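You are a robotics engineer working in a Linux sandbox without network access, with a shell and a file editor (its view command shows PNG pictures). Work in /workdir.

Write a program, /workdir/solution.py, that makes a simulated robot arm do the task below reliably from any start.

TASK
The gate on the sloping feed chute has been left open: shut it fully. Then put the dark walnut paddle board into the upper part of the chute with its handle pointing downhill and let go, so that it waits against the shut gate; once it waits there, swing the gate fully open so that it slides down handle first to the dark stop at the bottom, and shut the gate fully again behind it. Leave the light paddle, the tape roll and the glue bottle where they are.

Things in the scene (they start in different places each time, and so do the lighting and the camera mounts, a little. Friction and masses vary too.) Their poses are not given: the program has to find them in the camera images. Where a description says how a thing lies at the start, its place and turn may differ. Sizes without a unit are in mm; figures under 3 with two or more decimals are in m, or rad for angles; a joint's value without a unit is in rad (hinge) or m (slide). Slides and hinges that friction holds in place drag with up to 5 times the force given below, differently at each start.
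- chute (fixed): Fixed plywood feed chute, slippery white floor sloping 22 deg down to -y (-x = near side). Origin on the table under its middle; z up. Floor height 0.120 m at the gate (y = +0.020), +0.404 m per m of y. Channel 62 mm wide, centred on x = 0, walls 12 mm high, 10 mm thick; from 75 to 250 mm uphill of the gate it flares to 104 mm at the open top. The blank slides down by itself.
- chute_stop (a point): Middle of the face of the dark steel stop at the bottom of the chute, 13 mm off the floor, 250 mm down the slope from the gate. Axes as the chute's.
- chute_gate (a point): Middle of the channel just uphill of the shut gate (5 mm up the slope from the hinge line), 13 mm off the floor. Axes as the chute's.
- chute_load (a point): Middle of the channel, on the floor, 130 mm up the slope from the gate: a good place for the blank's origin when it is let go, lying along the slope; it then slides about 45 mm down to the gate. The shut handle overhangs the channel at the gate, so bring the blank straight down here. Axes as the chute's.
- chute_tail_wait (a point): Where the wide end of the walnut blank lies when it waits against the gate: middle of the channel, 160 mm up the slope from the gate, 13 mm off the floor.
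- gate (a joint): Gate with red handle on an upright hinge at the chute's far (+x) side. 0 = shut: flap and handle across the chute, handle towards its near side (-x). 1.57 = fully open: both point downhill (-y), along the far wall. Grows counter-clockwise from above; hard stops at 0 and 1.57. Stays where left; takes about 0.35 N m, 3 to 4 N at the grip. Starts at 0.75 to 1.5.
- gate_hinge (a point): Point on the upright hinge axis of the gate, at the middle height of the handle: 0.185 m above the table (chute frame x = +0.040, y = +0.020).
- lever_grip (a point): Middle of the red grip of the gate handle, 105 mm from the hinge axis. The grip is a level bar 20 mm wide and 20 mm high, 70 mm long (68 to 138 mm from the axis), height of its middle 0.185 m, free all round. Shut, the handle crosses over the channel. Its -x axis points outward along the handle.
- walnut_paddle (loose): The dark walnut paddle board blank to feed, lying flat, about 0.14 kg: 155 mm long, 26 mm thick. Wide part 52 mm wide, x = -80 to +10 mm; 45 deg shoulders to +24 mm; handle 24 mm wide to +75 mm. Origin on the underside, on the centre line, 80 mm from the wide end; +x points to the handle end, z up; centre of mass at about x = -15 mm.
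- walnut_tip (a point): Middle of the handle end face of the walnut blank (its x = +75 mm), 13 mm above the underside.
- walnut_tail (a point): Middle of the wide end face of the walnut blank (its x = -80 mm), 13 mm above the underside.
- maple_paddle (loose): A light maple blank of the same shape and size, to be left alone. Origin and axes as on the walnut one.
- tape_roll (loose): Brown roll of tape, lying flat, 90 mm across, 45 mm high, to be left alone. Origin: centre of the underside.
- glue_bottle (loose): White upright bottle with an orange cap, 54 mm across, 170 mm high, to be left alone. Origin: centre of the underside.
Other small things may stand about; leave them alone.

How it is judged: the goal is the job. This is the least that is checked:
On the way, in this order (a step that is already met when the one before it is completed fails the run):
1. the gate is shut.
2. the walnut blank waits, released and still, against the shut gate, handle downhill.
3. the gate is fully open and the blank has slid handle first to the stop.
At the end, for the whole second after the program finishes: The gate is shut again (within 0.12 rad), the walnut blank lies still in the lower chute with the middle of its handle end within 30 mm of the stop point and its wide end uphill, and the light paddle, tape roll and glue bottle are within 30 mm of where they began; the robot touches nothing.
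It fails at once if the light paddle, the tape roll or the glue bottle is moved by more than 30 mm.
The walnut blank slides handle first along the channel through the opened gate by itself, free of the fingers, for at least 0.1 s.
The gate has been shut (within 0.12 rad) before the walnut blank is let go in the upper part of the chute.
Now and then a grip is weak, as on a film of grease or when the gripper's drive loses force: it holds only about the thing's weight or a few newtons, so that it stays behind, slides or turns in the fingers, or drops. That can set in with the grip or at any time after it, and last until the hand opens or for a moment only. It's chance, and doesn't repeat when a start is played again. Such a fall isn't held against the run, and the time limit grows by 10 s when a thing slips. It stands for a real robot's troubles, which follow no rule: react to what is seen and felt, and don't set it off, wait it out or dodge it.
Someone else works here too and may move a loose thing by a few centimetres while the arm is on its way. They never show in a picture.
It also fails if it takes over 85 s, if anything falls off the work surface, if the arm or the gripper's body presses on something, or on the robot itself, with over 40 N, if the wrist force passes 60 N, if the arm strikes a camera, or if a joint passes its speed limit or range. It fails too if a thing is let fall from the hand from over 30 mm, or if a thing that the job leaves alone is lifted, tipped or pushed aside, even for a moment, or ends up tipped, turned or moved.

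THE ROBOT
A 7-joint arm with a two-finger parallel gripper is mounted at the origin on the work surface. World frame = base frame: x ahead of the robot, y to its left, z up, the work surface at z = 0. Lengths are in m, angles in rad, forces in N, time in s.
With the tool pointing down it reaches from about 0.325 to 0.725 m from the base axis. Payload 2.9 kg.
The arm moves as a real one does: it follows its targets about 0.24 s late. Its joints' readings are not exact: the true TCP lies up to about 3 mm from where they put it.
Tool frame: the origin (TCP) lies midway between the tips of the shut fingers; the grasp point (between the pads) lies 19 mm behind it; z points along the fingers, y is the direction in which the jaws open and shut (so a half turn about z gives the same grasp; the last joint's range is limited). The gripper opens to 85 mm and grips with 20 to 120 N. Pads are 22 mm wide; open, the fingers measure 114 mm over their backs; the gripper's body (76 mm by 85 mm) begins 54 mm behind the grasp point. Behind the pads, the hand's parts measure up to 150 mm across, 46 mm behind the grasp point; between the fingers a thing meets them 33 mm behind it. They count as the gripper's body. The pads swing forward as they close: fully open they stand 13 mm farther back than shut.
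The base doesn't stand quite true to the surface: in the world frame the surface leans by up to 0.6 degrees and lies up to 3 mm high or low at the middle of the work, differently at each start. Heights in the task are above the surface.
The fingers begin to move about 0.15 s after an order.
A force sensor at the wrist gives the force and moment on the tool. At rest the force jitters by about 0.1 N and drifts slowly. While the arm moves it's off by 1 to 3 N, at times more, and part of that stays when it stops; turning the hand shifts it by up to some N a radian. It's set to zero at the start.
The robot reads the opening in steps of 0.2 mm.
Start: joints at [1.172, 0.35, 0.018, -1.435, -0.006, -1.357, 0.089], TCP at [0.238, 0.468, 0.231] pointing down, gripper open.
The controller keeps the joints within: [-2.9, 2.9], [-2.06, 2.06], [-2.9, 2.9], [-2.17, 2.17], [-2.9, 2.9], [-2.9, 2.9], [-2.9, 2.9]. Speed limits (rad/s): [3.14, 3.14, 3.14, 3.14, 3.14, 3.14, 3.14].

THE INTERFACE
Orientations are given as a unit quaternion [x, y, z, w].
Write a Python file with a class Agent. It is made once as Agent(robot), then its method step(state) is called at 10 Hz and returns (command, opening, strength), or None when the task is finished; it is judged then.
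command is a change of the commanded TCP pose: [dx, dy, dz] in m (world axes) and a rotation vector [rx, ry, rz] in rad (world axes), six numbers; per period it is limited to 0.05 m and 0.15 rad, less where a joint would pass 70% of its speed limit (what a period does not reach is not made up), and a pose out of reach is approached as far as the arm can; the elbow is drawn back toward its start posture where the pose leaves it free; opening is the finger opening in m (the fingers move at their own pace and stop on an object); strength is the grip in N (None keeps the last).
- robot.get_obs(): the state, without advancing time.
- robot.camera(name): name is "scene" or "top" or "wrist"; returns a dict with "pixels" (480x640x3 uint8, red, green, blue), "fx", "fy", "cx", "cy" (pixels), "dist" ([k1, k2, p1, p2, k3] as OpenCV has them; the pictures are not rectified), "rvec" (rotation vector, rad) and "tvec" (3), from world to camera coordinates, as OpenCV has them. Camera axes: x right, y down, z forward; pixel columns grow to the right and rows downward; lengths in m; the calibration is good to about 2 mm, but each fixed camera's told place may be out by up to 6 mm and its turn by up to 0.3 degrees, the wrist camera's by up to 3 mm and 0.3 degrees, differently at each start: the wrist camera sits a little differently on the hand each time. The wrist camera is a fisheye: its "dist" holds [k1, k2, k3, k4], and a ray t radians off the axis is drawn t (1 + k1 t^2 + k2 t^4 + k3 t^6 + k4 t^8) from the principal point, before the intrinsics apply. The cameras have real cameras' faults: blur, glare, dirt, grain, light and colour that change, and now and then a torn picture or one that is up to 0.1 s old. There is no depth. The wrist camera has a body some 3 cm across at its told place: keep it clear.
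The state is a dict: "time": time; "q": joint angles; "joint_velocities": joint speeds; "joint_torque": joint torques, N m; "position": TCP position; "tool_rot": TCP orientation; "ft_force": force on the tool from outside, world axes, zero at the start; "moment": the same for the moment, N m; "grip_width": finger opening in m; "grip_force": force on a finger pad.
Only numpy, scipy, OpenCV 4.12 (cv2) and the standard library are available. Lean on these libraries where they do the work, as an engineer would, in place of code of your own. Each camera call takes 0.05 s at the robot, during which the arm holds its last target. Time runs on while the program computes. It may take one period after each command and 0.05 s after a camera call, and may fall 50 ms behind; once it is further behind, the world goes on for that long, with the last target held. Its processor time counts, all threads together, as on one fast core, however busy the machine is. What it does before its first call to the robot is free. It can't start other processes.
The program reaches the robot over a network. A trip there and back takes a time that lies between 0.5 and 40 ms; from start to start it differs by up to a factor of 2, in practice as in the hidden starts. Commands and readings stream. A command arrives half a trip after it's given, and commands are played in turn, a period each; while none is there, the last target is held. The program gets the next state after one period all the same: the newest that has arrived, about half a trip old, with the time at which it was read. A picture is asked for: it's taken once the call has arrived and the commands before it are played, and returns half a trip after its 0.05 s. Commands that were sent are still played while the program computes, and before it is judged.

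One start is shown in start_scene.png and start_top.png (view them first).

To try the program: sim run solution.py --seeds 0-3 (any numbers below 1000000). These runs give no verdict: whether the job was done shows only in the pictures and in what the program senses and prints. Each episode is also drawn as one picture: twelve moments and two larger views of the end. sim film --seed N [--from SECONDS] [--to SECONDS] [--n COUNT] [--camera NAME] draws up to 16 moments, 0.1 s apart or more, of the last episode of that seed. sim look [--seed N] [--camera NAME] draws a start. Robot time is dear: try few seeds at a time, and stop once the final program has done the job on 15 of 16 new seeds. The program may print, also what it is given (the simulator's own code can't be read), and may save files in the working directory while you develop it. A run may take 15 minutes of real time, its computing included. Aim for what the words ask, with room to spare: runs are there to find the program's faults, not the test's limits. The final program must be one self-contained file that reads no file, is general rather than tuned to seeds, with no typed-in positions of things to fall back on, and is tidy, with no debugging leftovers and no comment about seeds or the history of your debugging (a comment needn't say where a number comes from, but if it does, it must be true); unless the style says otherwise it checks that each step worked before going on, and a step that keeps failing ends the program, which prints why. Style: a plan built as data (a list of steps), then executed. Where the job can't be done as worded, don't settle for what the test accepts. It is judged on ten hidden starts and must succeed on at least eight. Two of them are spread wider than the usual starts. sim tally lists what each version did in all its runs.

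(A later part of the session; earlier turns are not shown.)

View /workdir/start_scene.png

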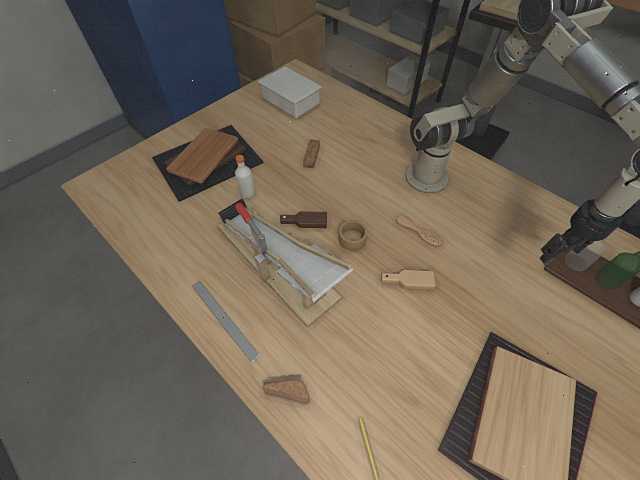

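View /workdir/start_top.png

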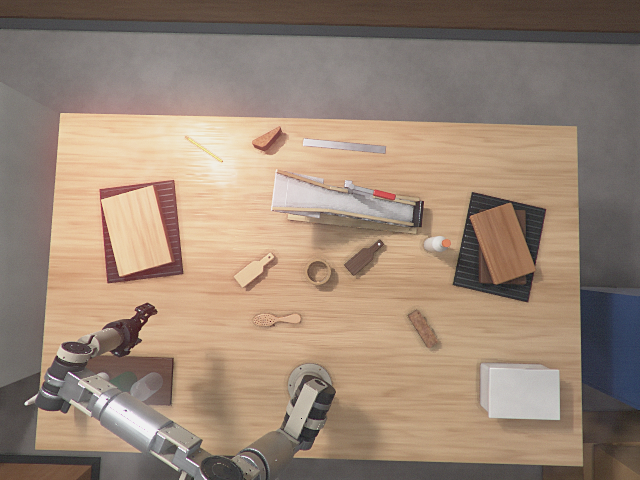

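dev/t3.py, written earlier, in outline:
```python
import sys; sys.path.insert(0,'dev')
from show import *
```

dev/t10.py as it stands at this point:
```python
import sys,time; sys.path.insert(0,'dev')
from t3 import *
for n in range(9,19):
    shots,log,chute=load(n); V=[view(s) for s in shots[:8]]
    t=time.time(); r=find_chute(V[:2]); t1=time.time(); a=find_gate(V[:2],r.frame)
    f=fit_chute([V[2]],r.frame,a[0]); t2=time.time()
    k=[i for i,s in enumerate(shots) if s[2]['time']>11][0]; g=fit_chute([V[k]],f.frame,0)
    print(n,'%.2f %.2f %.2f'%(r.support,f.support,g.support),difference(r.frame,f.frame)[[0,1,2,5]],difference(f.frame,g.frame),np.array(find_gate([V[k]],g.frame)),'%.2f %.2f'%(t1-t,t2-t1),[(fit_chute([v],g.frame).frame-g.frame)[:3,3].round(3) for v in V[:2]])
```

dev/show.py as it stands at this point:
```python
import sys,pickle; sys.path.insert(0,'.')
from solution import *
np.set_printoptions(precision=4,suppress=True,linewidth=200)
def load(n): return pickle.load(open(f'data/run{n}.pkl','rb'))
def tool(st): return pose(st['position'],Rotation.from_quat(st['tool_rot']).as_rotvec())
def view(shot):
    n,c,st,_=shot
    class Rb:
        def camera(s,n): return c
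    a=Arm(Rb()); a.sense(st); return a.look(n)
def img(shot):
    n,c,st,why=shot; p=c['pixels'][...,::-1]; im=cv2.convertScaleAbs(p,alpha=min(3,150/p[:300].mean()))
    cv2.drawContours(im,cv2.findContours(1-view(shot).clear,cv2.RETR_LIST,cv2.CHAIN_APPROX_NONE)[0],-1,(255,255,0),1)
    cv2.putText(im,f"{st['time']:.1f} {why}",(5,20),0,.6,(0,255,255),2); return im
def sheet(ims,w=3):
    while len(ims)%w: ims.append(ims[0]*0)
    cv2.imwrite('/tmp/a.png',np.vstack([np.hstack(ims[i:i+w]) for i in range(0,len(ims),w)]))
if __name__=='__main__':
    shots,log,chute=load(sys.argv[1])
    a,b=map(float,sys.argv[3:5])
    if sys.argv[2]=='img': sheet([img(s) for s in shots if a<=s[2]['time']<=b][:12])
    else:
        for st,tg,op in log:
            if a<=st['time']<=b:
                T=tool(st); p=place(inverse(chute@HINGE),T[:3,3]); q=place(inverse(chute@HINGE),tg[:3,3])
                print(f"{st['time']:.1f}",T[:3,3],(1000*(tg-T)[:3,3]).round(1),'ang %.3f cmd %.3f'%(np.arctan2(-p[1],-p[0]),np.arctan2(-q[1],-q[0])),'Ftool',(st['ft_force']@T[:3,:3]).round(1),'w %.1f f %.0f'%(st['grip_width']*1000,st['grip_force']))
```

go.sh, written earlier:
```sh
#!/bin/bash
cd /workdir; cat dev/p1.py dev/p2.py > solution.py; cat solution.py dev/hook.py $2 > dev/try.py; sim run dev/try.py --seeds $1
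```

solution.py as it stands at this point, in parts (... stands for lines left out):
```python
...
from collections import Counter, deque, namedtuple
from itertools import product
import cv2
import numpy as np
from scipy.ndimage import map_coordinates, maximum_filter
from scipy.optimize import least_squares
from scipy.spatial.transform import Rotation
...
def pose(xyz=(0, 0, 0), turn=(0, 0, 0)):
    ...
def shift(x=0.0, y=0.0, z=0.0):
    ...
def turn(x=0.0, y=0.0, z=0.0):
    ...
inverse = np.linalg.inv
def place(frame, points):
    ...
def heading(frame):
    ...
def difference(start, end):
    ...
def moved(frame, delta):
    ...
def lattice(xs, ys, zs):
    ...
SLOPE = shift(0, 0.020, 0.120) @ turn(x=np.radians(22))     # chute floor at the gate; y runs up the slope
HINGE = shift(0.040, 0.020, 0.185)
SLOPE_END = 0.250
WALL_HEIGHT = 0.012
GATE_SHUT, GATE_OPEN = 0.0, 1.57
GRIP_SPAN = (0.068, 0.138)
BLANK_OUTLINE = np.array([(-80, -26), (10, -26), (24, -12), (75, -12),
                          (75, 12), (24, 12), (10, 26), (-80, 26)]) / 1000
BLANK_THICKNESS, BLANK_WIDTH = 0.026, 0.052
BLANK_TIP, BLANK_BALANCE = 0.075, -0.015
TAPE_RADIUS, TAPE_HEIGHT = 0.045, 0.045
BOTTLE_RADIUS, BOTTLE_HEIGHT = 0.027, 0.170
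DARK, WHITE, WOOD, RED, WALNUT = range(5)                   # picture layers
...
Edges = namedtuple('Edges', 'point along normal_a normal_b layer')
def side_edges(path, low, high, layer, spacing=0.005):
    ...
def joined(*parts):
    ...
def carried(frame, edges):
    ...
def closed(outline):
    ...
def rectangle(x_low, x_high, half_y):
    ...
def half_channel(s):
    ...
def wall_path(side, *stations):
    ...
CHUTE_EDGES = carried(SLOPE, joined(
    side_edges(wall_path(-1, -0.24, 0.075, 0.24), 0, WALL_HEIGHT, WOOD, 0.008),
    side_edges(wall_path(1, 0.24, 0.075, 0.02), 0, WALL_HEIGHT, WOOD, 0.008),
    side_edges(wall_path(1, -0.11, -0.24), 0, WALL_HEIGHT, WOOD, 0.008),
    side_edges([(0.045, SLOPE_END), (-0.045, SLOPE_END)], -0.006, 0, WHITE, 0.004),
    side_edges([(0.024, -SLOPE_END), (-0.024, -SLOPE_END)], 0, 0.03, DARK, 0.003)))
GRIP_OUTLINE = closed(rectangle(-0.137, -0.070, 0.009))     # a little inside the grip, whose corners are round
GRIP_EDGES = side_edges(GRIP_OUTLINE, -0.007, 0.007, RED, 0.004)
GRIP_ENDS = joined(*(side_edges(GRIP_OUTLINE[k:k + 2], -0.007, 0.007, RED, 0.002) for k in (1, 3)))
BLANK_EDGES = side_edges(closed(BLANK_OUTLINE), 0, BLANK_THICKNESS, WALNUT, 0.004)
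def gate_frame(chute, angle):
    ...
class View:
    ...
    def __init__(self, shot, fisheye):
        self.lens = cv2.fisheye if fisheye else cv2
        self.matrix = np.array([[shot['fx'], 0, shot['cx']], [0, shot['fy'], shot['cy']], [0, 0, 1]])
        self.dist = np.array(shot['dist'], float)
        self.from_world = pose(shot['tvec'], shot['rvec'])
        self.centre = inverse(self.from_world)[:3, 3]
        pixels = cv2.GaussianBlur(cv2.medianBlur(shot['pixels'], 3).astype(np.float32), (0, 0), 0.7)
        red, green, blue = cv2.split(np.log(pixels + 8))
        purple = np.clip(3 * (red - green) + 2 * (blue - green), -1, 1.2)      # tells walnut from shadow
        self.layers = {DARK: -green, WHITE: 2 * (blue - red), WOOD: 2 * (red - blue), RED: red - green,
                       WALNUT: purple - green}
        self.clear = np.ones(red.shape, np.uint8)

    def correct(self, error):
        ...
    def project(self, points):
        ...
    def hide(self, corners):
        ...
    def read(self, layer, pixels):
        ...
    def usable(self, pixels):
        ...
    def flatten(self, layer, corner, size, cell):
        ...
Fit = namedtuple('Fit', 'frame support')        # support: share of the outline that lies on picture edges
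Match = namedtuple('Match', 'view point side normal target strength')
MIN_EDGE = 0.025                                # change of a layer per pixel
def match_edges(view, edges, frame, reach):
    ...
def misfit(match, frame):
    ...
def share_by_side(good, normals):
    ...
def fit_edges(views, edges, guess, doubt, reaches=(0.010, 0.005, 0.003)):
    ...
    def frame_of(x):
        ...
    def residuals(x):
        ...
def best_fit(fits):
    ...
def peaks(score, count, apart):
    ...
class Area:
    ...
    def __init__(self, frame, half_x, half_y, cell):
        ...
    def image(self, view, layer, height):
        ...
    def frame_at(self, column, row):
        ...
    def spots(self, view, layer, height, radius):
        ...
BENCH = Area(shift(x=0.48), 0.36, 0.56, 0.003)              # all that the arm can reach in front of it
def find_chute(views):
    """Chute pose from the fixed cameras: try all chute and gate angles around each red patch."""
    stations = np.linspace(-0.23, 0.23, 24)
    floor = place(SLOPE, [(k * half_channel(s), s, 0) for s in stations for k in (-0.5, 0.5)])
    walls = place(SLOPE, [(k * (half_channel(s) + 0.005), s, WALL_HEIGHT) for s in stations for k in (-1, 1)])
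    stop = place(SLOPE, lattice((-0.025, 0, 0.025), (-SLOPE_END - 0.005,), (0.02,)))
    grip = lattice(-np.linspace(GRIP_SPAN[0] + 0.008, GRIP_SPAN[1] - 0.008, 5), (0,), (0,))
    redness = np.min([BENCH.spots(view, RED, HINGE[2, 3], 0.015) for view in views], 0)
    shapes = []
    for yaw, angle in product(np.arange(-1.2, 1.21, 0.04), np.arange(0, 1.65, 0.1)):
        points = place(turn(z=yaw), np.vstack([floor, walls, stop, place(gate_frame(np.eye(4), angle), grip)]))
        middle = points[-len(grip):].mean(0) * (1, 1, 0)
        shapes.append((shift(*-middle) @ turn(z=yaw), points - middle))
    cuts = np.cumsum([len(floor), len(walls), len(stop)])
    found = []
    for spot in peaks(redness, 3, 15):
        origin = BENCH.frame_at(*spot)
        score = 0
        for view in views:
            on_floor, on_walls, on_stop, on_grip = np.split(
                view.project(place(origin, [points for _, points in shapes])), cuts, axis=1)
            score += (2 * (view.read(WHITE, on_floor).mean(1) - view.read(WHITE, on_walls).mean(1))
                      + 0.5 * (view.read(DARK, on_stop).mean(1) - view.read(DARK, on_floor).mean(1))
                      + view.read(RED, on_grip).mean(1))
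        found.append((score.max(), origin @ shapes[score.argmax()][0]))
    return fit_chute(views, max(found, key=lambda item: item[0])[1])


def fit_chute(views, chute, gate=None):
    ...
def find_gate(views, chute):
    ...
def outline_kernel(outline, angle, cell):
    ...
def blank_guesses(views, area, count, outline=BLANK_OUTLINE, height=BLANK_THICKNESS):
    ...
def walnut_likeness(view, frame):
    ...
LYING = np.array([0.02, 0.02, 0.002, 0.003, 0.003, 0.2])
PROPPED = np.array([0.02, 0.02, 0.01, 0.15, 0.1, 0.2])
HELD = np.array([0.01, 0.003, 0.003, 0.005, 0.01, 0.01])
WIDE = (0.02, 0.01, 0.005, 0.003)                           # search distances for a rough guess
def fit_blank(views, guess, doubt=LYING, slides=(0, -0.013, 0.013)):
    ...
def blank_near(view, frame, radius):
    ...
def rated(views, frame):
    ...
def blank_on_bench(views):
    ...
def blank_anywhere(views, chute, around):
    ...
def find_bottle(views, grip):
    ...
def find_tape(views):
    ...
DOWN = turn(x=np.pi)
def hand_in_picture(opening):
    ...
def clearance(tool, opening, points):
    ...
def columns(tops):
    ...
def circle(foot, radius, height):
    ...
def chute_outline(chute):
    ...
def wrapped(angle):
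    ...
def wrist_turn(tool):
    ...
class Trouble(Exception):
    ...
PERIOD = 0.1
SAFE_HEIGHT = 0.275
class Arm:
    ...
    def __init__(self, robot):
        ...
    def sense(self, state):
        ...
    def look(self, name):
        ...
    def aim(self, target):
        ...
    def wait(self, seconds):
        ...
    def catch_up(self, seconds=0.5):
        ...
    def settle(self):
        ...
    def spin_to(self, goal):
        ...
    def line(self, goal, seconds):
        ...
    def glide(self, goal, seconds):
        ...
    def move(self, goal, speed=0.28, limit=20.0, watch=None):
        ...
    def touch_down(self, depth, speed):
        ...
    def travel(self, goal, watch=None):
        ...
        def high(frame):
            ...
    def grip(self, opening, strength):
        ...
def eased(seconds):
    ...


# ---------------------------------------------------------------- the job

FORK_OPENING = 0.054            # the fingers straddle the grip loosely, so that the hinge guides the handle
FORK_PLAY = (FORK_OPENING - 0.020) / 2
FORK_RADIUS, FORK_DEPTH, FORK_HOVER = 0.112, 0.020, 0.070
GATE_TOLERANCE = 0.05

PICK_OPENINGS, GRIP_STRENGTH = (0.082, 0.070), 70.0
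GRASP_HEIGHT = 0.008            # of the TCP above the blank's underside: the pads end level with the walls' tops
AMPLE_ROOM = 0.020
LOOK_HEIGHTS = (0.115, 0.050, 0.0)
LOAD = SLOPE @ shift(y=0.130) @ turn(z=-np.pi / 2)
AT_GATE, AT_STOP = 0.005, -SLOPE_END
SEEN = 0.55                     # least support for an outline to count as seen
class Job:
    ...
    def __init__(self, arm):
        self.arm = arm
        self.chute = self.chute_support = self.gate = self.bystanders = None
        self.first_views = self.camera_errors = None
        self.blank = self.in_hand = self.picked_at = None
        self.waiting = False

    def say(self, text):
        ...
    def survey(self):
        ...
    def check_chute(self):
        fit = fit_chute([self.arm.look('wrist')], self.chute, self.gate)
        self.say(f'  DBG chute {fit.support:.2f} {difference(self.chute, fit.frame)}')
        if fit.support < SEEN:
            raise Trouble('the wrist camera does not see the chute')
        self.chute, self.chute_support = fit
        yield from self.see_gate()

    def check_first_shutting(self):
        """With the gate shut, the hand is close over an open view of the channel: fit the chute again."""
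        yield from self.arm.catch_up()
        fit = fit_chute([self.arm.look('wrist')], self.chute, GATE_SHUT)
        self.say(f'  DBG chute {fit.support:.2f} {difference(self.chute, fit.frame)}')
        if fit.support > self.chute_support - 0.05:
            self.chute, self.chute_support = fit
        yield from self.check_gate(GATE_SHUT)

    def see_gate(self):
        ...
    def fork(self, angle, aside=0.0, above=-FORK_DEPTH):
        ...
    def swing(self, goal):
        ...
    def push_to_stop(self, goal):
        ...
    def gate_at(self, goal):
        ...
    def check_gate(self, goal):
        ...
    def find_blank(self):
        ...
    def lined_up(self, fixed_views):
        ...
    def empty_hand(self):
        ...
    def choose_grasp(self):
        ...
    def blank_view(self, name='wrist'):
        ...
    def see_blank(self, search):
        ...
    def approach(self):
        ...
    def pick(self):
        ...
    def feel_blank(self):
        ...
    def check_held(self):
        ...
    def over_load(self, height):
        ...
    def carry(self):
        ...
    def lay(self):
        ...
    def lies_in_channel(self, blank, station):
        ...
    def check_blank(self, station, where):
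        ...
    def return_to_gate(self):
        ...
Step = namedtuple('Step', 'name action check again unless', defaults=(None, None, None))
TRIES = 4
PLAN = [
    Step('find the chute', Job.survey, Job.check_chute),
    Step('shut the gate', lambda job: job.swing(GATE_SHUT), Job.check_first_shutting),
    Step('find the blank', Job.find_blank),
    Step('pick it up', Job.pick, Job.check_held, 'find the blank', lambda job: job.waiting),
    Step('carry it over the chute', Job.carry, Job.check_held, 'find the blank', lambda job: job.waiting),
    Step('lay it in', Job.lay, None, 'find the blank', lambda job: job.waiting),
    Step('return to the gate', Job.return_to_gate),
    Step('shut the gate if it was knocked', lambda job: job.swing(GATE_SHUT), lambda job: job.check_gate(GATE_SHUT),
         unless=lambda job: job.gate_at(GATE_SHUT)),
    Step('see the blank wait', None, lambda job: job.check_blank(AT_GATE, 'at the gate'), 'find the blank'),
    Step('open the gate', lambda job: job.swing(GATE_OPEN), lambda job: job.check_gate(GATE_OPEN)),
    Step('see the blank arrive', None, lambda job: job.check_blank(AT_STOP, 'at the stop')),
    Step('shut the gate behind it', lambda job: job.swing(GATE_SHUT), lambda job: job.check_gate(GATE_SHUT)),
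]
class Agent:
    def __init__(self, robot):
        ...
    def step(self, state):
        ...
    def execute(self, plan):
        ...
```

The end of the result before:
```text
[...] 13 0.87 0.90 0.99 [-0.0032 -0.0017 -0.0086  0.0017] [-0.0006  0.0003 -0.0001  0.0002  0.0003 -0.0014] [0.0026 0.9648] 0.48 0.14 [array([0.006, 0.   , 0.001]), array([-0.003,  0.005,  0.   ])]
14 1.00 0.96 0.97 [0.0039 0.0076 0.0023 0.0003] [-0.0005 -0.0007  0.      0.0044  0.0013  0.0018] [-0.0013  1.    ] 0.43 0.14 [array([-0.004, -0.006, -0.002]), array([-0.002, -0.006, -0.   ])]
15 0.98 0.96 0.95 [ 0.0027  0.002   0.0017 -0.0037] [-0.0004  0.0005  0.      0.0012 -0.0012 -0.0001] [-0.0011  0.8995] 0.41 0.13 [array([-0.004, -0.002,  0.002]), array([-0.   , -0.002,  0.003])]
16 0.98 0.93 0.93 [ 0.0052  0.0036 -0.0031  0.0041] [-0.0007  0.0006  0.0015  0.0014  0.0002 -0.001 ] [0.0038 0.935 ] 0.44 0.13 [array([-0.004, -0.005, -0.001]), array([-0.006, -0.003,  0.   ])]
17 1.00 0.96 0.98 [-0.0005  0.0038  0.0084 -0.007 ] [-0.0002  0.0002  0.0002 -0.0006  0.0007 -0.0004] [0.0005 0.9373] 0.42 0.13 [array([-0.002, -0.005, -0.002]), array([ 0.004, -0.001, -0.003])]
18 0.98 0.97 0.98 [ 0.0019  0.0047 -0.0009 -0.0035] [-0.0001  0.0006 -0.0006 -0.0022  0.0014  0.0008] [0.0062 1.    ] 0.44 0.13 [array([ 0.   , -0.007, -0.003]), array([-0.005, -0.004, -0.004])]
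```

```bash
cd /workdir; cat > dev/t10.py <<'E'
import sys,time; sys.path.insert(0,'dev')
from t3 import *
for n in range(9,19):
    shots,log,chute=load(n); V=[view(s) for s in shots[:8]]
    a=find_gate([V[2]],chute); f=fit_chute([V[2]],chute,a[0])
    k=[i for i,s in enumerate(shots) if s[2]['time']>11][0]; g=fit_chute([V[k]],f.frame,0); j=fit_chute([V[2],V[k]],f.frame)
    L=lambda x:1000*(x.frame@LOAD-f.frame@LOAD)[:3,3]
    print(n,'%.2f %.2f %.2f'%(f.support,g.support,j.support),f.frame[2,3].round(4),L(g).round(1),L(j).round(1),np.array(find_gate([V[k]],j.frame)))
    if n==11:
        ims=[]
        for i,x in ((2,f),(k,f),(k,g)):
            im=cv2.resize(img(shots[i]),None,fx=2,fy=2); draw(im,V[i],CHUTE_EDGES,x.frame,2,(0,160,0)); draw(im,V[i],GRIP_EDGES,gate_frame(x.frame,a[0] if i==2 else 0),2,(255,0,0)); ims.append(im[150:600,100:1100])
        sheet(ims,1)
E
OMP_NUM_THREADS=1 python3 dev/t10.py
```

View /tmp/a.png

```text
9 0.87 0.75 0.77 0.0046 [-2.3  4.6 -2.8] [-2.2  2.4 -2.1] [0.0103 0.8646]
10 0.98 0.99 0.98 0.0011 [ 0.   0.1 -0.4] [ 0.2 -0.9  0.2] [0.0029 1.    ]
11 0.98 0.90 0.94 0.0003 [-0.9  3.9  8.7] [-0.1  0.   0.3] [0.0015 0.9379]
12 0.92 0.99 0.92 0.0061 [ 0.1 -1.6 -4.6] [ 0.4 -1.7 -4.4] [-0.0025  1.    ]
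13 0.91 0.99 0.94 0.001 [-0.3  0.3 -0.1] [-0.2 -0.4  0.3] [0.0013 0.9648]
14 0.95 0.98 0.99 0.0003 [-1.3 -1.4  0.7] [-1.1 -2.3  1.3] [-0.0014  1.    ]
15 0.98 0.95 0.96 -0.0024 [-0.6  0.2  0.3] [-0.5 -0.6  0.6] [-0.003   0.8995]
16 0.85 0.93 0.94 0.0 [-0.6  0.5  1.7] [-0.3 -0.1  1.1] [0.0026 0.935 ]
17 0.96 0.98 0.98 0.0043 [-0.1  0.3  0.1] [-0.1  0.1  0.2] [0.0002 0.937 ]
18 0.98 0.98 0.99 0.0048 [-0.   1.1 -1. ] [-0.1  0.8 -0.4] [0.006 1.   ]
```

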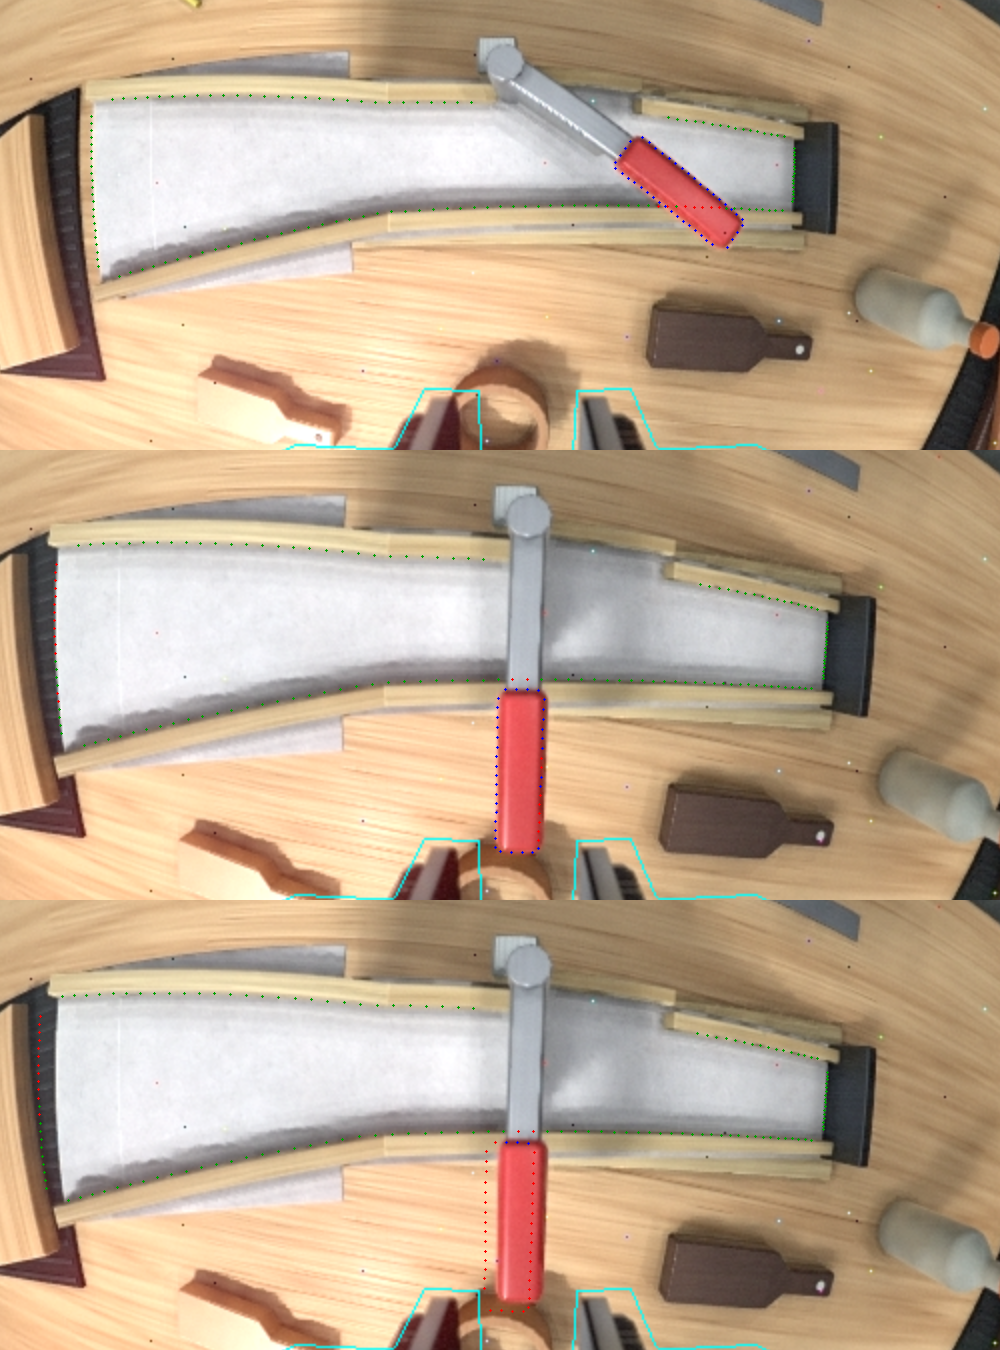

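```bash
cd /workdir; python3 - <<'E'
def rep(a,b):
    global s
    assert s.count(a)==1,a
    s=s.replace(a,b)
s=open('dev/p1.py').read()
rep("WHITE: 2 * (blue - red), WOOD","WHITE: 2 * (blue - red) + green, WOOD")
rep("(view.read(WHITE, on_floor).mean(1) - view.read(WHITE, on_walls).mean(1))","(view.read(WOOD, on_walls).mean(1) - view.read(WOOD, on_floor).mean(1))")
open('dev/p1.py','w').write(s)
s=open('dev/p2.py').read()
rep('''        fit = fit_chute([self.arm.look('wrist')], self.chute, self.gate)
''','''        self.overview = self.arm.look('wrist')
        fit = fit_chute([self.overview], self.chute, self.gate)
''')
rep('''        self.chute, self.chute_support = fit
        yield from self.see_gate()''','''        self.chute = fit.frame
        yield from self.see_gate()''')
rep("fit_chute([self.arm.look('wrist')], self.chute, GATE_SHUT)","fit_chute([self.overview, self.arm.look('wrist')], self.chute)")
rep('''        if fit.support > self.chute_support - 0.05:
            self.chute, self.chute_support = fit
''','''        if fit.support > SEEN:
            self.chute = fit.frame
''')
rep("fit the chute again.","a second view for its fit.")
rep("self.chute = self.chute_support = self.gate","self.chute = self.gate")
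rep("self.first_views = self.camera_errors = None","self.first_views = self.overview = self.camera_errors = None")
rep("GATE_TOLERANCE = 0.05","GATE_TOLERANCE = 0.06")
open('dev/p2.py','w').write(s)
E
cat dev/p1.py dev/p2.py > solution.py; OMP_NUM_THREADS=1 python3 dev/t10.py
t(){ sed "s/DELAY/$2/g" dev/drop.tpl > dev/drop.py; dev/go.sh $1 dev/drop.py | grep -v "DBG held"; }; t 4 3.0; t 8 2.7; t 10 3.25
```

```text
9 0.87 0.75 0.77 0.0046 [-2.3  4.6 -2.8] [-2.2  2.4 -2.1] [0.0103 0.8645]
10 0.98 0.99 0.98 0.0009 [-0.   0.2 -0.2] [ 0.2 -1.   0.4] [0.0028 1.    ]
11 0.98 0.99 0.98 0.0003 [-0.4  0.4  0.1] [-0.3  0.5 -0.1] [0.0067 0.9378]
12 0.97 0.99 0.98 0.0017 [-0.2 -0.3  0. ] [-0.  -0.6  0.2] [-0.0021  1.    ]
13 0.91 0.99 0.94 0.0011 [-0.3  0.3 -0.1] [-0.2 -0.4  0.3] [0.0013 0.9648]
14 0.94 0.96 0.98 0.0002 [-1.3 -1.4  0.9] [-1.3 -2.3  1.4] [-0.0015  1.    ]
15 0.98 0.99 0.98 -0.0025 [-0.6  0.3  0.4] [-0.6 -0.7  0.6] [-0.0032  0.9497]
16 0.89 0.97 0.98 0.0007 [-0.5  0.1  0.3] [-0.3 -0.   0.2] [0.0031 0.936 ]
17 0.96 0.98 0.98 0.0043 [-0.1  0.3  0.1] [-0.1  0.2  0.2] [0.0002 0.9367]
18 0.99 0.99 0.99 0.0041 [ 0.   0.7 -0.4] [-0.1  0.9 -0.4] [0.0049 1.    ]
seed 4: ran (64.68 s, 3.71 s of it while the program computed)
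  peaks (forces smoothed over 0.04 s; joint_speed as a share of its limit): {'wrist_N': 13.8, 'joint_speed': 0.58}
  printed:
      0.0 s  find the chute
      4.5 s    DBG chute 0.97 [ 0.0052  0.0045 -0.0019  0.0023 -0.0003  0.0051]
      4.5 s  shut the gate
     13.8 s    DBG chute 0.98 [-0.0005 -0.0001  0.0002  0.0007  0.0002 -0.001 ]
     13.8 s    the gate stands at 0.00 rad
     13.8 s  find the blank
     13.8 s    DBG found 0.93 [ 0.4218 -0.2134  0.0003] [ 0.0002 -0.0007  1.    ]
     13.8 s  pick it up
     13.8 s    DBG grasp 0.082 [-0.015  0.     0.008] [-1.  0.  0.] room 0.093
     17.9 s    DBG see 0.88 [-0.0014 -0.0021 -0.0014  0.0006 -0.0004 -0.0124]
     19.2 s    DBG see 0.92 [-0.0004 -0.0003  0.0005  0.0001 -0.0002  0.0016]
     21.0 s    DBG see 0.92 [-0.0004 -0.0005 -0.0007 -0.0004  0.0001 -0.0005]
     22.4 s  carry it over the chute
       TEST drop [ 0.4569 -0.1512  0.2772]
       TEST drop [ 0.4725 -0.1235  0.2766]
       TEST drop [ 0.4899 -0.0921  0.2762]
     24.4 s    the blank is not between the pads (opening 70 mm)
     24.4 s  find the blank
     28.4 s    DBG found 0.81 [ 0.516  -0.0373  0.0004] [0.0006 0.0002 1.    ]
     28.4 s  pick it up
     28.4 s    DBG grasp 0.07 [-0.015  0.     0.008] [1. 0. 0.] room 0.006
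     34.0 s    DBG see 0.88 [-0.0008 -0.0014 -0.0019 -0.0001 -0.0004 -0.0125]
     35.2 s    DBG see 0.91 [-0.0003  0.0002 -0.0002  0.0004 -0.0001  0.0009]
     37.1 s    DBG see 0.72 [ 0.0002  0.0016 -0.0012  0.0007 -0.0003 -0.0008]
     38.4 s  carry it over the chute
     41.8 s  lay it in
     44.1 s    DBG touch [ 0.0016 -0.0032 -0.0042]
     44.9 s  return to the gate
     47.8 s  see the blank wait
     47.8 s    DBG at the gate 0.93 0.97 [ 0.0015  0.014  -0.002 ]
     47.8 s  open the gate
     54.9 s    the gate stands at 1.58 rad
     54.9 s  see the blank arrive
     54.9 s    DBG at the stop 0.75 0.58 [-0.0075 -0.252  -0.001 ]
     54.9 s  shut the gate behind it
     63.3 s    the gate stands at 0.00 rad
     63.3 s  done
    saved run19
seed 4 drawn, picture: /workdir/pics/film_20_4.png
1 run
seed 8: ran (64.13 s, 3.98 s of it while the program computed)
  peaks (forces smoothed over 0.04 s; joint_speed as a share of its limit): {'wrist_N': 16.51, 'joint_speed': 0.41}; upsets: ['walnut_paddle was moved 16 mm at 17.2 s']
  printed:
      0.0 s  find the chute
      3.6 s    DBG chute 0.96 [-0.0036  0.0065  0.0052  0.0042  0.0005 -0.0032]
      3.6 s  shut the gate
     12.8 s    DBG chute 0.98 [-0.0004 -0.0003  0.0002 -0.0007  0.     -0.0006]
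     12.8 s    the gate stands at 0.00 rad
     12.8 s  find the blank
     12.8 s    DBG found 0.76 [ 0.4117  0.2669 -0.0021] [-0.0001 -0.0002  1.    ]
     12.8 s  pick it up
     12.8 s    DBG grasp 0.082 [-0.015  0.     0.008] [-1.  0.  0.] room 0.047
     17.7 s    DBG see 0.99 [ 0.0069  0.0092 -0.0001  0.0006  0.     -0.0082]
     17.7 s    DBG grasp 0.082 [-0.015  0.     0.008] [-1.  0.  0.] room 0.038
     19.7 s    DBG see 0.96 [-0.0002 -0.0005  0.0008  0.0002 -0.0001 -0.0011]
     21.6 s    DBG see 1.00 [-0.0001 -0.0004 -0.0004 -0.0004 -0.0001  0.0004]
     22.9 s    the blank is not between the pads (opening 0 mm)
     22.9 s  find the blank
       TEST drop [0.4173 0.2911 0.047 ]
       TEST drop [0.4167 0.2907 0.0479]
       TEST drop [0.4166 0.2906 0.0547]
     27.9 s    DBG found 0.76 [ 0.416   0.2775 -0.0018] [0.0002 0.0002 1.    ]
     27.9 s  pick it up
     27.9 s    DBG grasp 0.082 [-0.015  0.     0.008] [-1.  0.  0.] room 0.040
     33.4 s    DBG see 0.95 [-0.0006 -0.0032 -0.0005  0.0008  0.0001 -0.001 ]
     34.7 s    DBG see 0.99 [-0.0002 -0.0003  0.0008  0.0003 -0.0001 -0.0009]
     36.5 s    DBG see 1.00 [-0.0001 -0.0004 -0.0003 -0.0004 -0.0002  0.0009]
     37.9 s  carry it over the chute
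     41.2 s  lay it in
     43.4 s    DBG touch [ 0.0027 -0.0046 -0.0039]
     44.3 s  return to the gate
     47.2 s  see the blank wait
     47.2 s    DBG at the gate 0.92 1.00 [ 0.0007  0.0144 -0.002 ]
     47.2 s  open the gate
     54.6 s    the gate stands at 1.59 rad
     54.6 s  see the blank arrive
     54.6 s    DBG at the stop 0.67 0.59 [-0.0011 -0.2492  0.0002]
     54.6 s  shut the gate behind it
     62.8 s    the gate stands at 0.01 rad
     62.8 s  done
    saved run20
seed 8 drawn, picture: /workdir/pics/film_21_8.png
1 run
seed 10: ran (65.63 s, 4.05 s of it while the program computed)
  peaks (forces smoothed over 0.04 s; joint_speed as a share of its limit): {'wrist_N': 21.4, 'joint_speed': 0.5}
  printed:
      0.0 s  find the chute
      4.8 s    DBG chute 0.86 [-0.0013  0.005  -0.      0.0038 -0.0009 -0.0005]
      4.8 s  shut the gate
     14.5 s    DBG chute 0.95 [-0.0003  0.0006  0.0002 -0.0033  0.0006  0.0009]
     14.5 s    the gate stands at 0.01 rad
     14.5 s  find the blank
     14.5 s    DBG found 0.98 [ 0.404  -0.221  -0.0014] [-0.0001 -0.0006  1.    ]
     14.5 s  pick it up
     14.5 s    DBG grasp 0.082 [-0.015  0.     0.008] [1. 0. 0.] room 0.074
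     18.9 s    DBG see 0.99 [ 0.0039 -0.0015 -0.001   0.0004 -0.0004  0.0002]
     20.2 s    DBG see 1.00 [-0.0006  0.0002 -0.0002  0.0007  0.0002  0.0008]
     22.1 s    DBG see 0.58 [-0.0004  0.0001  0.001   0.0018  0.0006  0.    ]
     23.4 s  carry it over the chute
       TEST drop [ 0.5168 -0.0949  0.2795]
       TEST drop [ 0.544  -0.0669  0.2796]
     25.7 s    the blank is not between the pads (opening 69 mm)
     25.7 s  find the blank
     29.9 s    DBG found 0.93 [0.5044 0.0146 0.0003] [0.0007 0.0007 1.    ]
     29.9 s  pick it up
     29.9 s    DBG grasp 0.082 [-0.0111  0.      0.0087] [-0.9394  0.      0.3429] room 0.016
     34.4 s    DBG see 0.97 [-0.0007 -0.0009 -0.001  -0.     -0.      0.0003]
     35.7 s    DBG see 0.99 [-0.0003 -0.0004 -0.0014  0.0001  0.0003 -0.0006]
     37.5 s    DBG see 0.97 [ 0.0001 -0.0004 -0.0005  0.0002  0.0004  0.0001]
     38.9 s  carry it over the chute
     43.5 s  lay it in
     44.6 s    DBG touch [ 0.0005 -0.002   0.0085]
     45.4 s  return to the gate
     48.4 s  see the blank wait
     48.4 s    DBG at the gate 0.91 0.86 [ 0.0025  0.0121 -0.    ]
     48.4 s  open the gate
     56.1 s    the gate stands at 1.58 rad
     56.1 s  see the blank arrive
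     56.1 s    DBG at the stop 0.78 0.58 [-0.0077 -0.2589 -0.0009]
     56.1 s  shut the gate behind it
     64.3 s    the gate stands at 0.01 rad
     64.3 s  done
    saved run21
seed 10 drawn, picture: /workdir/pics/film_22_10.png
1 run
```

```bash
cd /workdir; python3 dev/show.py 20 log 21.4 23.5; python3 dev/show.py 21 log 37.3 39; python3 dev/show.py 21 log 43 45.5; python3 -c "
import sys; sys.path.insert(0,'dev')
from show import *
a=[s for s in load(20)[0] if 21<s[2]['time']<28.5][:3]; b=[s for s in load(21)[0] if 22<s[2]['time']<44 and s[0]=='wrist']
sheet([img(s) for s in a+b],4)"
```

View /tmp/a.png

```text
21.5 [0.4171 0.291  0.0068] [-0.4 -0.4 -0.3] ang -0.711 cmd -0.709 Ftool [-0.2  0.6  0. ] w 82.0 f 0
21.6 [0.417  0.2909 0.0066] [-0.3 -0.3 -0. ] ang -0.711 cmd -0.709 Ftool [-0.1  0.7 -0. ] w 82.0 f 0
21.7 [0.4168 0.2907 0.0064] [-0.1 -0.2  0.2] ang -0.710 cmd -0.709 Ftool [-0.1  0.5  0. ] w 82.0 f 0
21.8 [0.4167 0.2906 0.0063] [ 0.  -0.1  0.3] ang -0.709 cmd -0.709 Ftool [-0.1  0.7 -0. ] w 77.6 f 0
21.9 [0.4166 0.2905 0.0062] [0.1 0.  0.4] ang -0.709 cmd -0.709 Ftool [-0.2  0.5 -0. ] w 63.6 f 0
22.0 [0.4172 0.2908 0.007 ] [-0.5 -0.3 -0.4] ang -0.711 cmd -0.709 Ftool [-0.6  1.3 -2.1] w 50.2 f 79
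22.1 [0.4175 0.2911 0.0067] [-0.8 -0.5  6.1] ang -0.712 cmd -0.709 Ftool [  0.7   0.9 -10.2] w 50.2 f 80
22.2 [0.4175 0.2911 0.0066] [-0.8 -0.5 19.9] ang -0.712 cmd -0.709 Ftool [ 0.1  0.6 -7.5] w 50.2 f 79
22.3 [0.4168 0.2907 0.0064] [-0.1 -0.1 33.9] ang -0.710 cmd -0.709 Ftool [0.  1.3 0.4] w 51.9 f 7
22.4 [0.4143 0.2887 0.0092] [ 2.4  1.8 37.4] ang -0.699 cmd -0.709 Ftool [-0.   0.2  1.6] w 51.9 f 5
22.5 [0.4146 0.289  0.0201] [ 2.1  1.6 26.5] ang -0.700 cmd -0.709 Ftool [0.7 0.1 1.1] w 51.9 f 2
22.6 [0.4164 0.2902 0.0317] [ 0.3  0.3 14.9] ang -0.707 cmd -0.709 Ftool [ 0.2  0.9 -0.5] w 39.2 f 0
22.7 [0.4169 0.2907 0.0392] [-0.2 -0.1  7.3] ang -0.710 cmd -0.709 Ftool [-0.1  0.8 -0.2] w 23.4 f 0
22.8 [0.4169 0.2908 0.043 ] [-0.2 -0.2  3.6] ang -0.710 cmd -0.709 Ftool [-0.6  0.5 -0.2] w 7.3 f 0
22.9 [0.4169 0.2908 0.0448] [-0.2 -0.2  1.8] ang -0.710 cmd -0.709 Ftool [-0.1  0.5 -0.2] w 0.0 f 0
23.1 [0.417  0.2908 0.0459] [-0.3 -0.3  0.7] ang -0.710 cmd -0.709 Ftool [-0.2  0.5 -0.2] w 0.0 f 0
23.2 [0.417  0.2909 0.0462] [-0.3 -0.3  0.4] ang -0.711 cmd -0.709 Ftool [-0.1  0.5 -0. ] w 0.0 f 0
23.3 [0.417  0.2909 0.0463] [-0.3 -0.3  0.2] ang -0.711 cmd -0.709 Ftool [-0.1  0.6 -0.2] w 0.0 f 0
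23.4 [0.4171 0.2909 0.0464] [-0.4 -0.4  0.1] ang -0.711 cmd -0.709 Ftool [-0.1  0.5 -0. ] w 0.0 f 0
23.5 [0.4171 0.2909 0.0465] [-0.4 -0.4  0.1] ang -0.711 cmd -0.709 Ftool [ 0.   0.7 -0.1] w 0.0 f 0
37.3 [0.5131 0.0096 0.0078] [ 1.1  0.9 -1.1] ang -0.172 cmd -0.178 Ftool [ 0.4 -0.2 -0.1] w 82.0 f 0
37.4 [0.5124 0.0094 0.007 ] [ 1.8  1.1 -0.3] ang -0.170 cmd -0.178 Ftool [ 0.5 -0.2  0.1] w 82.0 f 0
37.5 [0.5116 0.0092 0.0064] [2.6 1.3 0.3] ang -0.169 cmd -0.178 Ftool [ 0.7 -0.2 -0.1] w 82.0 f 0
37.7 [0.5125 0.0094 0.0068] [ 1.7  1.1 -0.1] ang -0.171 cmd -0.178 Ftool [ 0.6 -0.1  0.5] w 82.0 f 0
37.8 [0.5131 0.0096 0.0071] [ 1.   0.9 -0.4] ang -0.172 cmd -0.178 Ftool [ 0.3 -0.3  0.3] w 77.6 f 0
37.9 [0.5136 0.0097 0.0073] [ 0.6  0.8 -0.6] ang -0.174 cmd -0.178 Ftool [ 0.3 -0.3  0.1] w 63.6 f 0
38.0 [0.5146 0.0096 0.0083] [-0.4  0.9 -1.7] ang -0.175 cmd -0.178 Ftool [3.6 0.3 3.7] w 50.4 f 76
38.1 [0.5146 0.0099 0.0079] [-0.4  0.6  5. ] ang -0.176 cmd -0.178 Ftool [ 1.4 -0.7 -1.4] w 50.4 f 76
38.2 [0.5146 0.0099 0.008 ] [-0.4  0.6 18.7] ang -0.176 cmd -0.178 Ftool [ 1.3  0.  -0.4] w 50.4 f 76
38.3 [0.5136 0.0098 0.008 ] [ 0.5  0.7 32.5] ang -0.174 cmd -0.178 Ftool [ 0.3 -0.1  0.7] w 50.4 f 76
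38.4 [0.5119 0.0092 0.0115] [ 2.3  1.3 35.1] ang -0.169 cmd -0.178 Ftool [-0.3  0.3  1.7] w 50.4 f 76
38.5 [0.513  0.0094 0.0222] [ 1.2  1.1 24.5] ang -0.171 cmd -0.178 Ftool [-0.1 -0.   1.2] w 50.4 f 76
38.6 [0.5139 0.0096 0.0333] [ 0.3  0.9 13.4] ang -0.173 cmd -0.178 Ftool [ 0.4 -0.5  0.7] w 50.4 f 76
38.7 [0.5142 0.0097 0.0406] [0.  0.8 6.1] ang -0.174 cmd -0.178 Ftool [ 0.  -0.4  1.9] w 50.4 f 76
38.8 [0.514  0.0097 0.0442] [0.2 0.8 2.5] ang -0.174 cmd -0.178 Ftool [-0.  -0.1  1.2] w 50.4 f 76
38.9 [0.5139 0.0097 0.0459] [0.3 0.8 7.2] ang -0.174 cmd -0.178 Ftool [ 0.1 -0.2  1.1] w 50.4 f 76
43.0 [0.68   0.0839 0.2177] [ 0.   0.9 -7.2] ang -1.265 cmd -1.267 Ftool [-0.9 -0.3  0.9] w 50.4 f 75
43.1 [0.68   0.0837 0.2144] [ 0.   1.2 -3.9] ang -1.265 cmd -1.267 Ftool [-1.   0.1  0.8] w 50.4 f 75
43.2 [0.6799 0.0838 0.2129] [ 0.1  1.1 -2.4] ang -1.265 cmd -1.267 Ftool [-0.9  0.1  0.7] w 50.4 f 75
43.4 [0.6799 0.0839 0.2122] [ 0.1  1.  -1.7] ang -1.265 cmd -1.267 Ftool [-1.   0.1  0.6] w 50.4 f 75
43.5 [0.6799 0.084  0.2118] [ 0.2  1.5 -3.4] ang -1.264 cmd -1.268 Ftool [-1.  -0.1  0.8] w 50.4 f 75
43.6 [0.6798 0.0841 0.2115] [ 0.3  2.  -5.2] ang -1.264 cmd -1.269 Ftool [-1.  -0.1  0.5] w 50.4 f 75
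43.7 [0.6799 0.0845 0.211 ] [ 0.2  1.6 -4.7] ang -1.265 cmd -1.269 Ftool [-1.   0.4  0.2] w 50.4 f 75
43.8 [0.6798 0.0846 0.2092] [ 0.4  1.5 -2.9] ang -1.265 cmd -1.269 Ftool [-1.   0.2  0.7] w 50.4 f 75
43.9 [0.6798 0.0843 0.2078] [ 0.4  1.8 -1.5] ang -1.264 cmd -1.269 Ftool [-0.9 -0.1  0.8] w 50.4 f 75
44.0 [0.6798 0.0844 0.2071] [ 0.3  1.7 -2.4] ang -1.265 cmd -1.269 Ftool [-0.9 -0.1  0.7] w 50.4 f 75
44.1 [0.6799 0.0846 0.207 ] [ 0.3  1.5 -3.9] ang -1.265 cmd -1.269 Ftool [-1.  -0.1  0.6] w 50.4 f 75
44.2 [0.6799 0.0848 0.2065] [ 0.2  1.3 -5. ] ang -1.266 cmd -1.269 Ftool [-0.8  0.   0.4] w 50.4 f 75
44.3 [0.6799 0.0851 0.2056] [ 0.2  1.1 -5.7] ang -1.266 cmd -1.269 Ftool [-0.8 -0.3  0.5] w 50.4 f 75
44.4 [0.6799 0.0853 0.2044] [ 0.2  0.9 -6.1] ang -1.267 cmd -1.270 Ftool [-1.1 -0.2  0.1] w 50.4 f 75
44.5 [0.6802 0.0851 0.2037] [-0.   1.  -0.5] ang -1.268 cmd -1.269 Ftool [ 0.2 -0.4 -2. ] w 50.4 f 76
44.6 [0.6806 0.0842 0.2028] [-0.5  2.   0.3] ang -1.270 cmd -1.269 Ftool [ 1.9  0.3 -3.4] w 50.4 f 76
44.7 [0.6808 0.0817 0.2024] [-0.6  4.4  0.7] ang -1.268 cmd -1.269 Ftool [-0.1 -0.2 -1.1] w 50.4 f 76
44.8 [0.6811 0.081  0.2023] [-1.   5.2  0.8] ang -1.269 cmd -1.269 Ftool [-0.   0.9 -0.3] w 55.1 f 0
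44.9 [0.6808 0.084  0.2024] [-0.7  2.1  0.7] ang -1.272 cmd -1.269 Ftool [-0.4  0.4  0. ] w 61.9 f 0
45.0 [0.6802 0.0867 0.2024] [-0.5 -4.8  5.3] ang -1.271 cmd -1.260 Ftool [-0.5 -0.1  0.1] w 61.9 f 0
45.1 [0.6795 0.0892 0.2026] [ -0.8 -16.6  15.2] ang -1.269 cmd -1.237 Ftool [0.5 0.1 0.6] w 61.9 f 0
45.2 [0.6784 0.0879 0.2024] [ -0.8 -24.5  25.6] ang -1.259 cmd -1.210 Ftool [-0.1 -0.3  0.1] w 61.9 f 0
45.3 [0.6774 0.0844 0.2052] [ -0.3 -25.1  27.4] ang -1.247 cmd -1.196 Ftool [ 0.4 -0.2  0.2] w 61.9 f 0
45.4 [0.6776 0.076  0.2121] [ -0.5 -16.8  24.9] ang -1.235 cmd -1.196 Ftool [-0.7  0.3 -0.1] w 61.9 f 0
```

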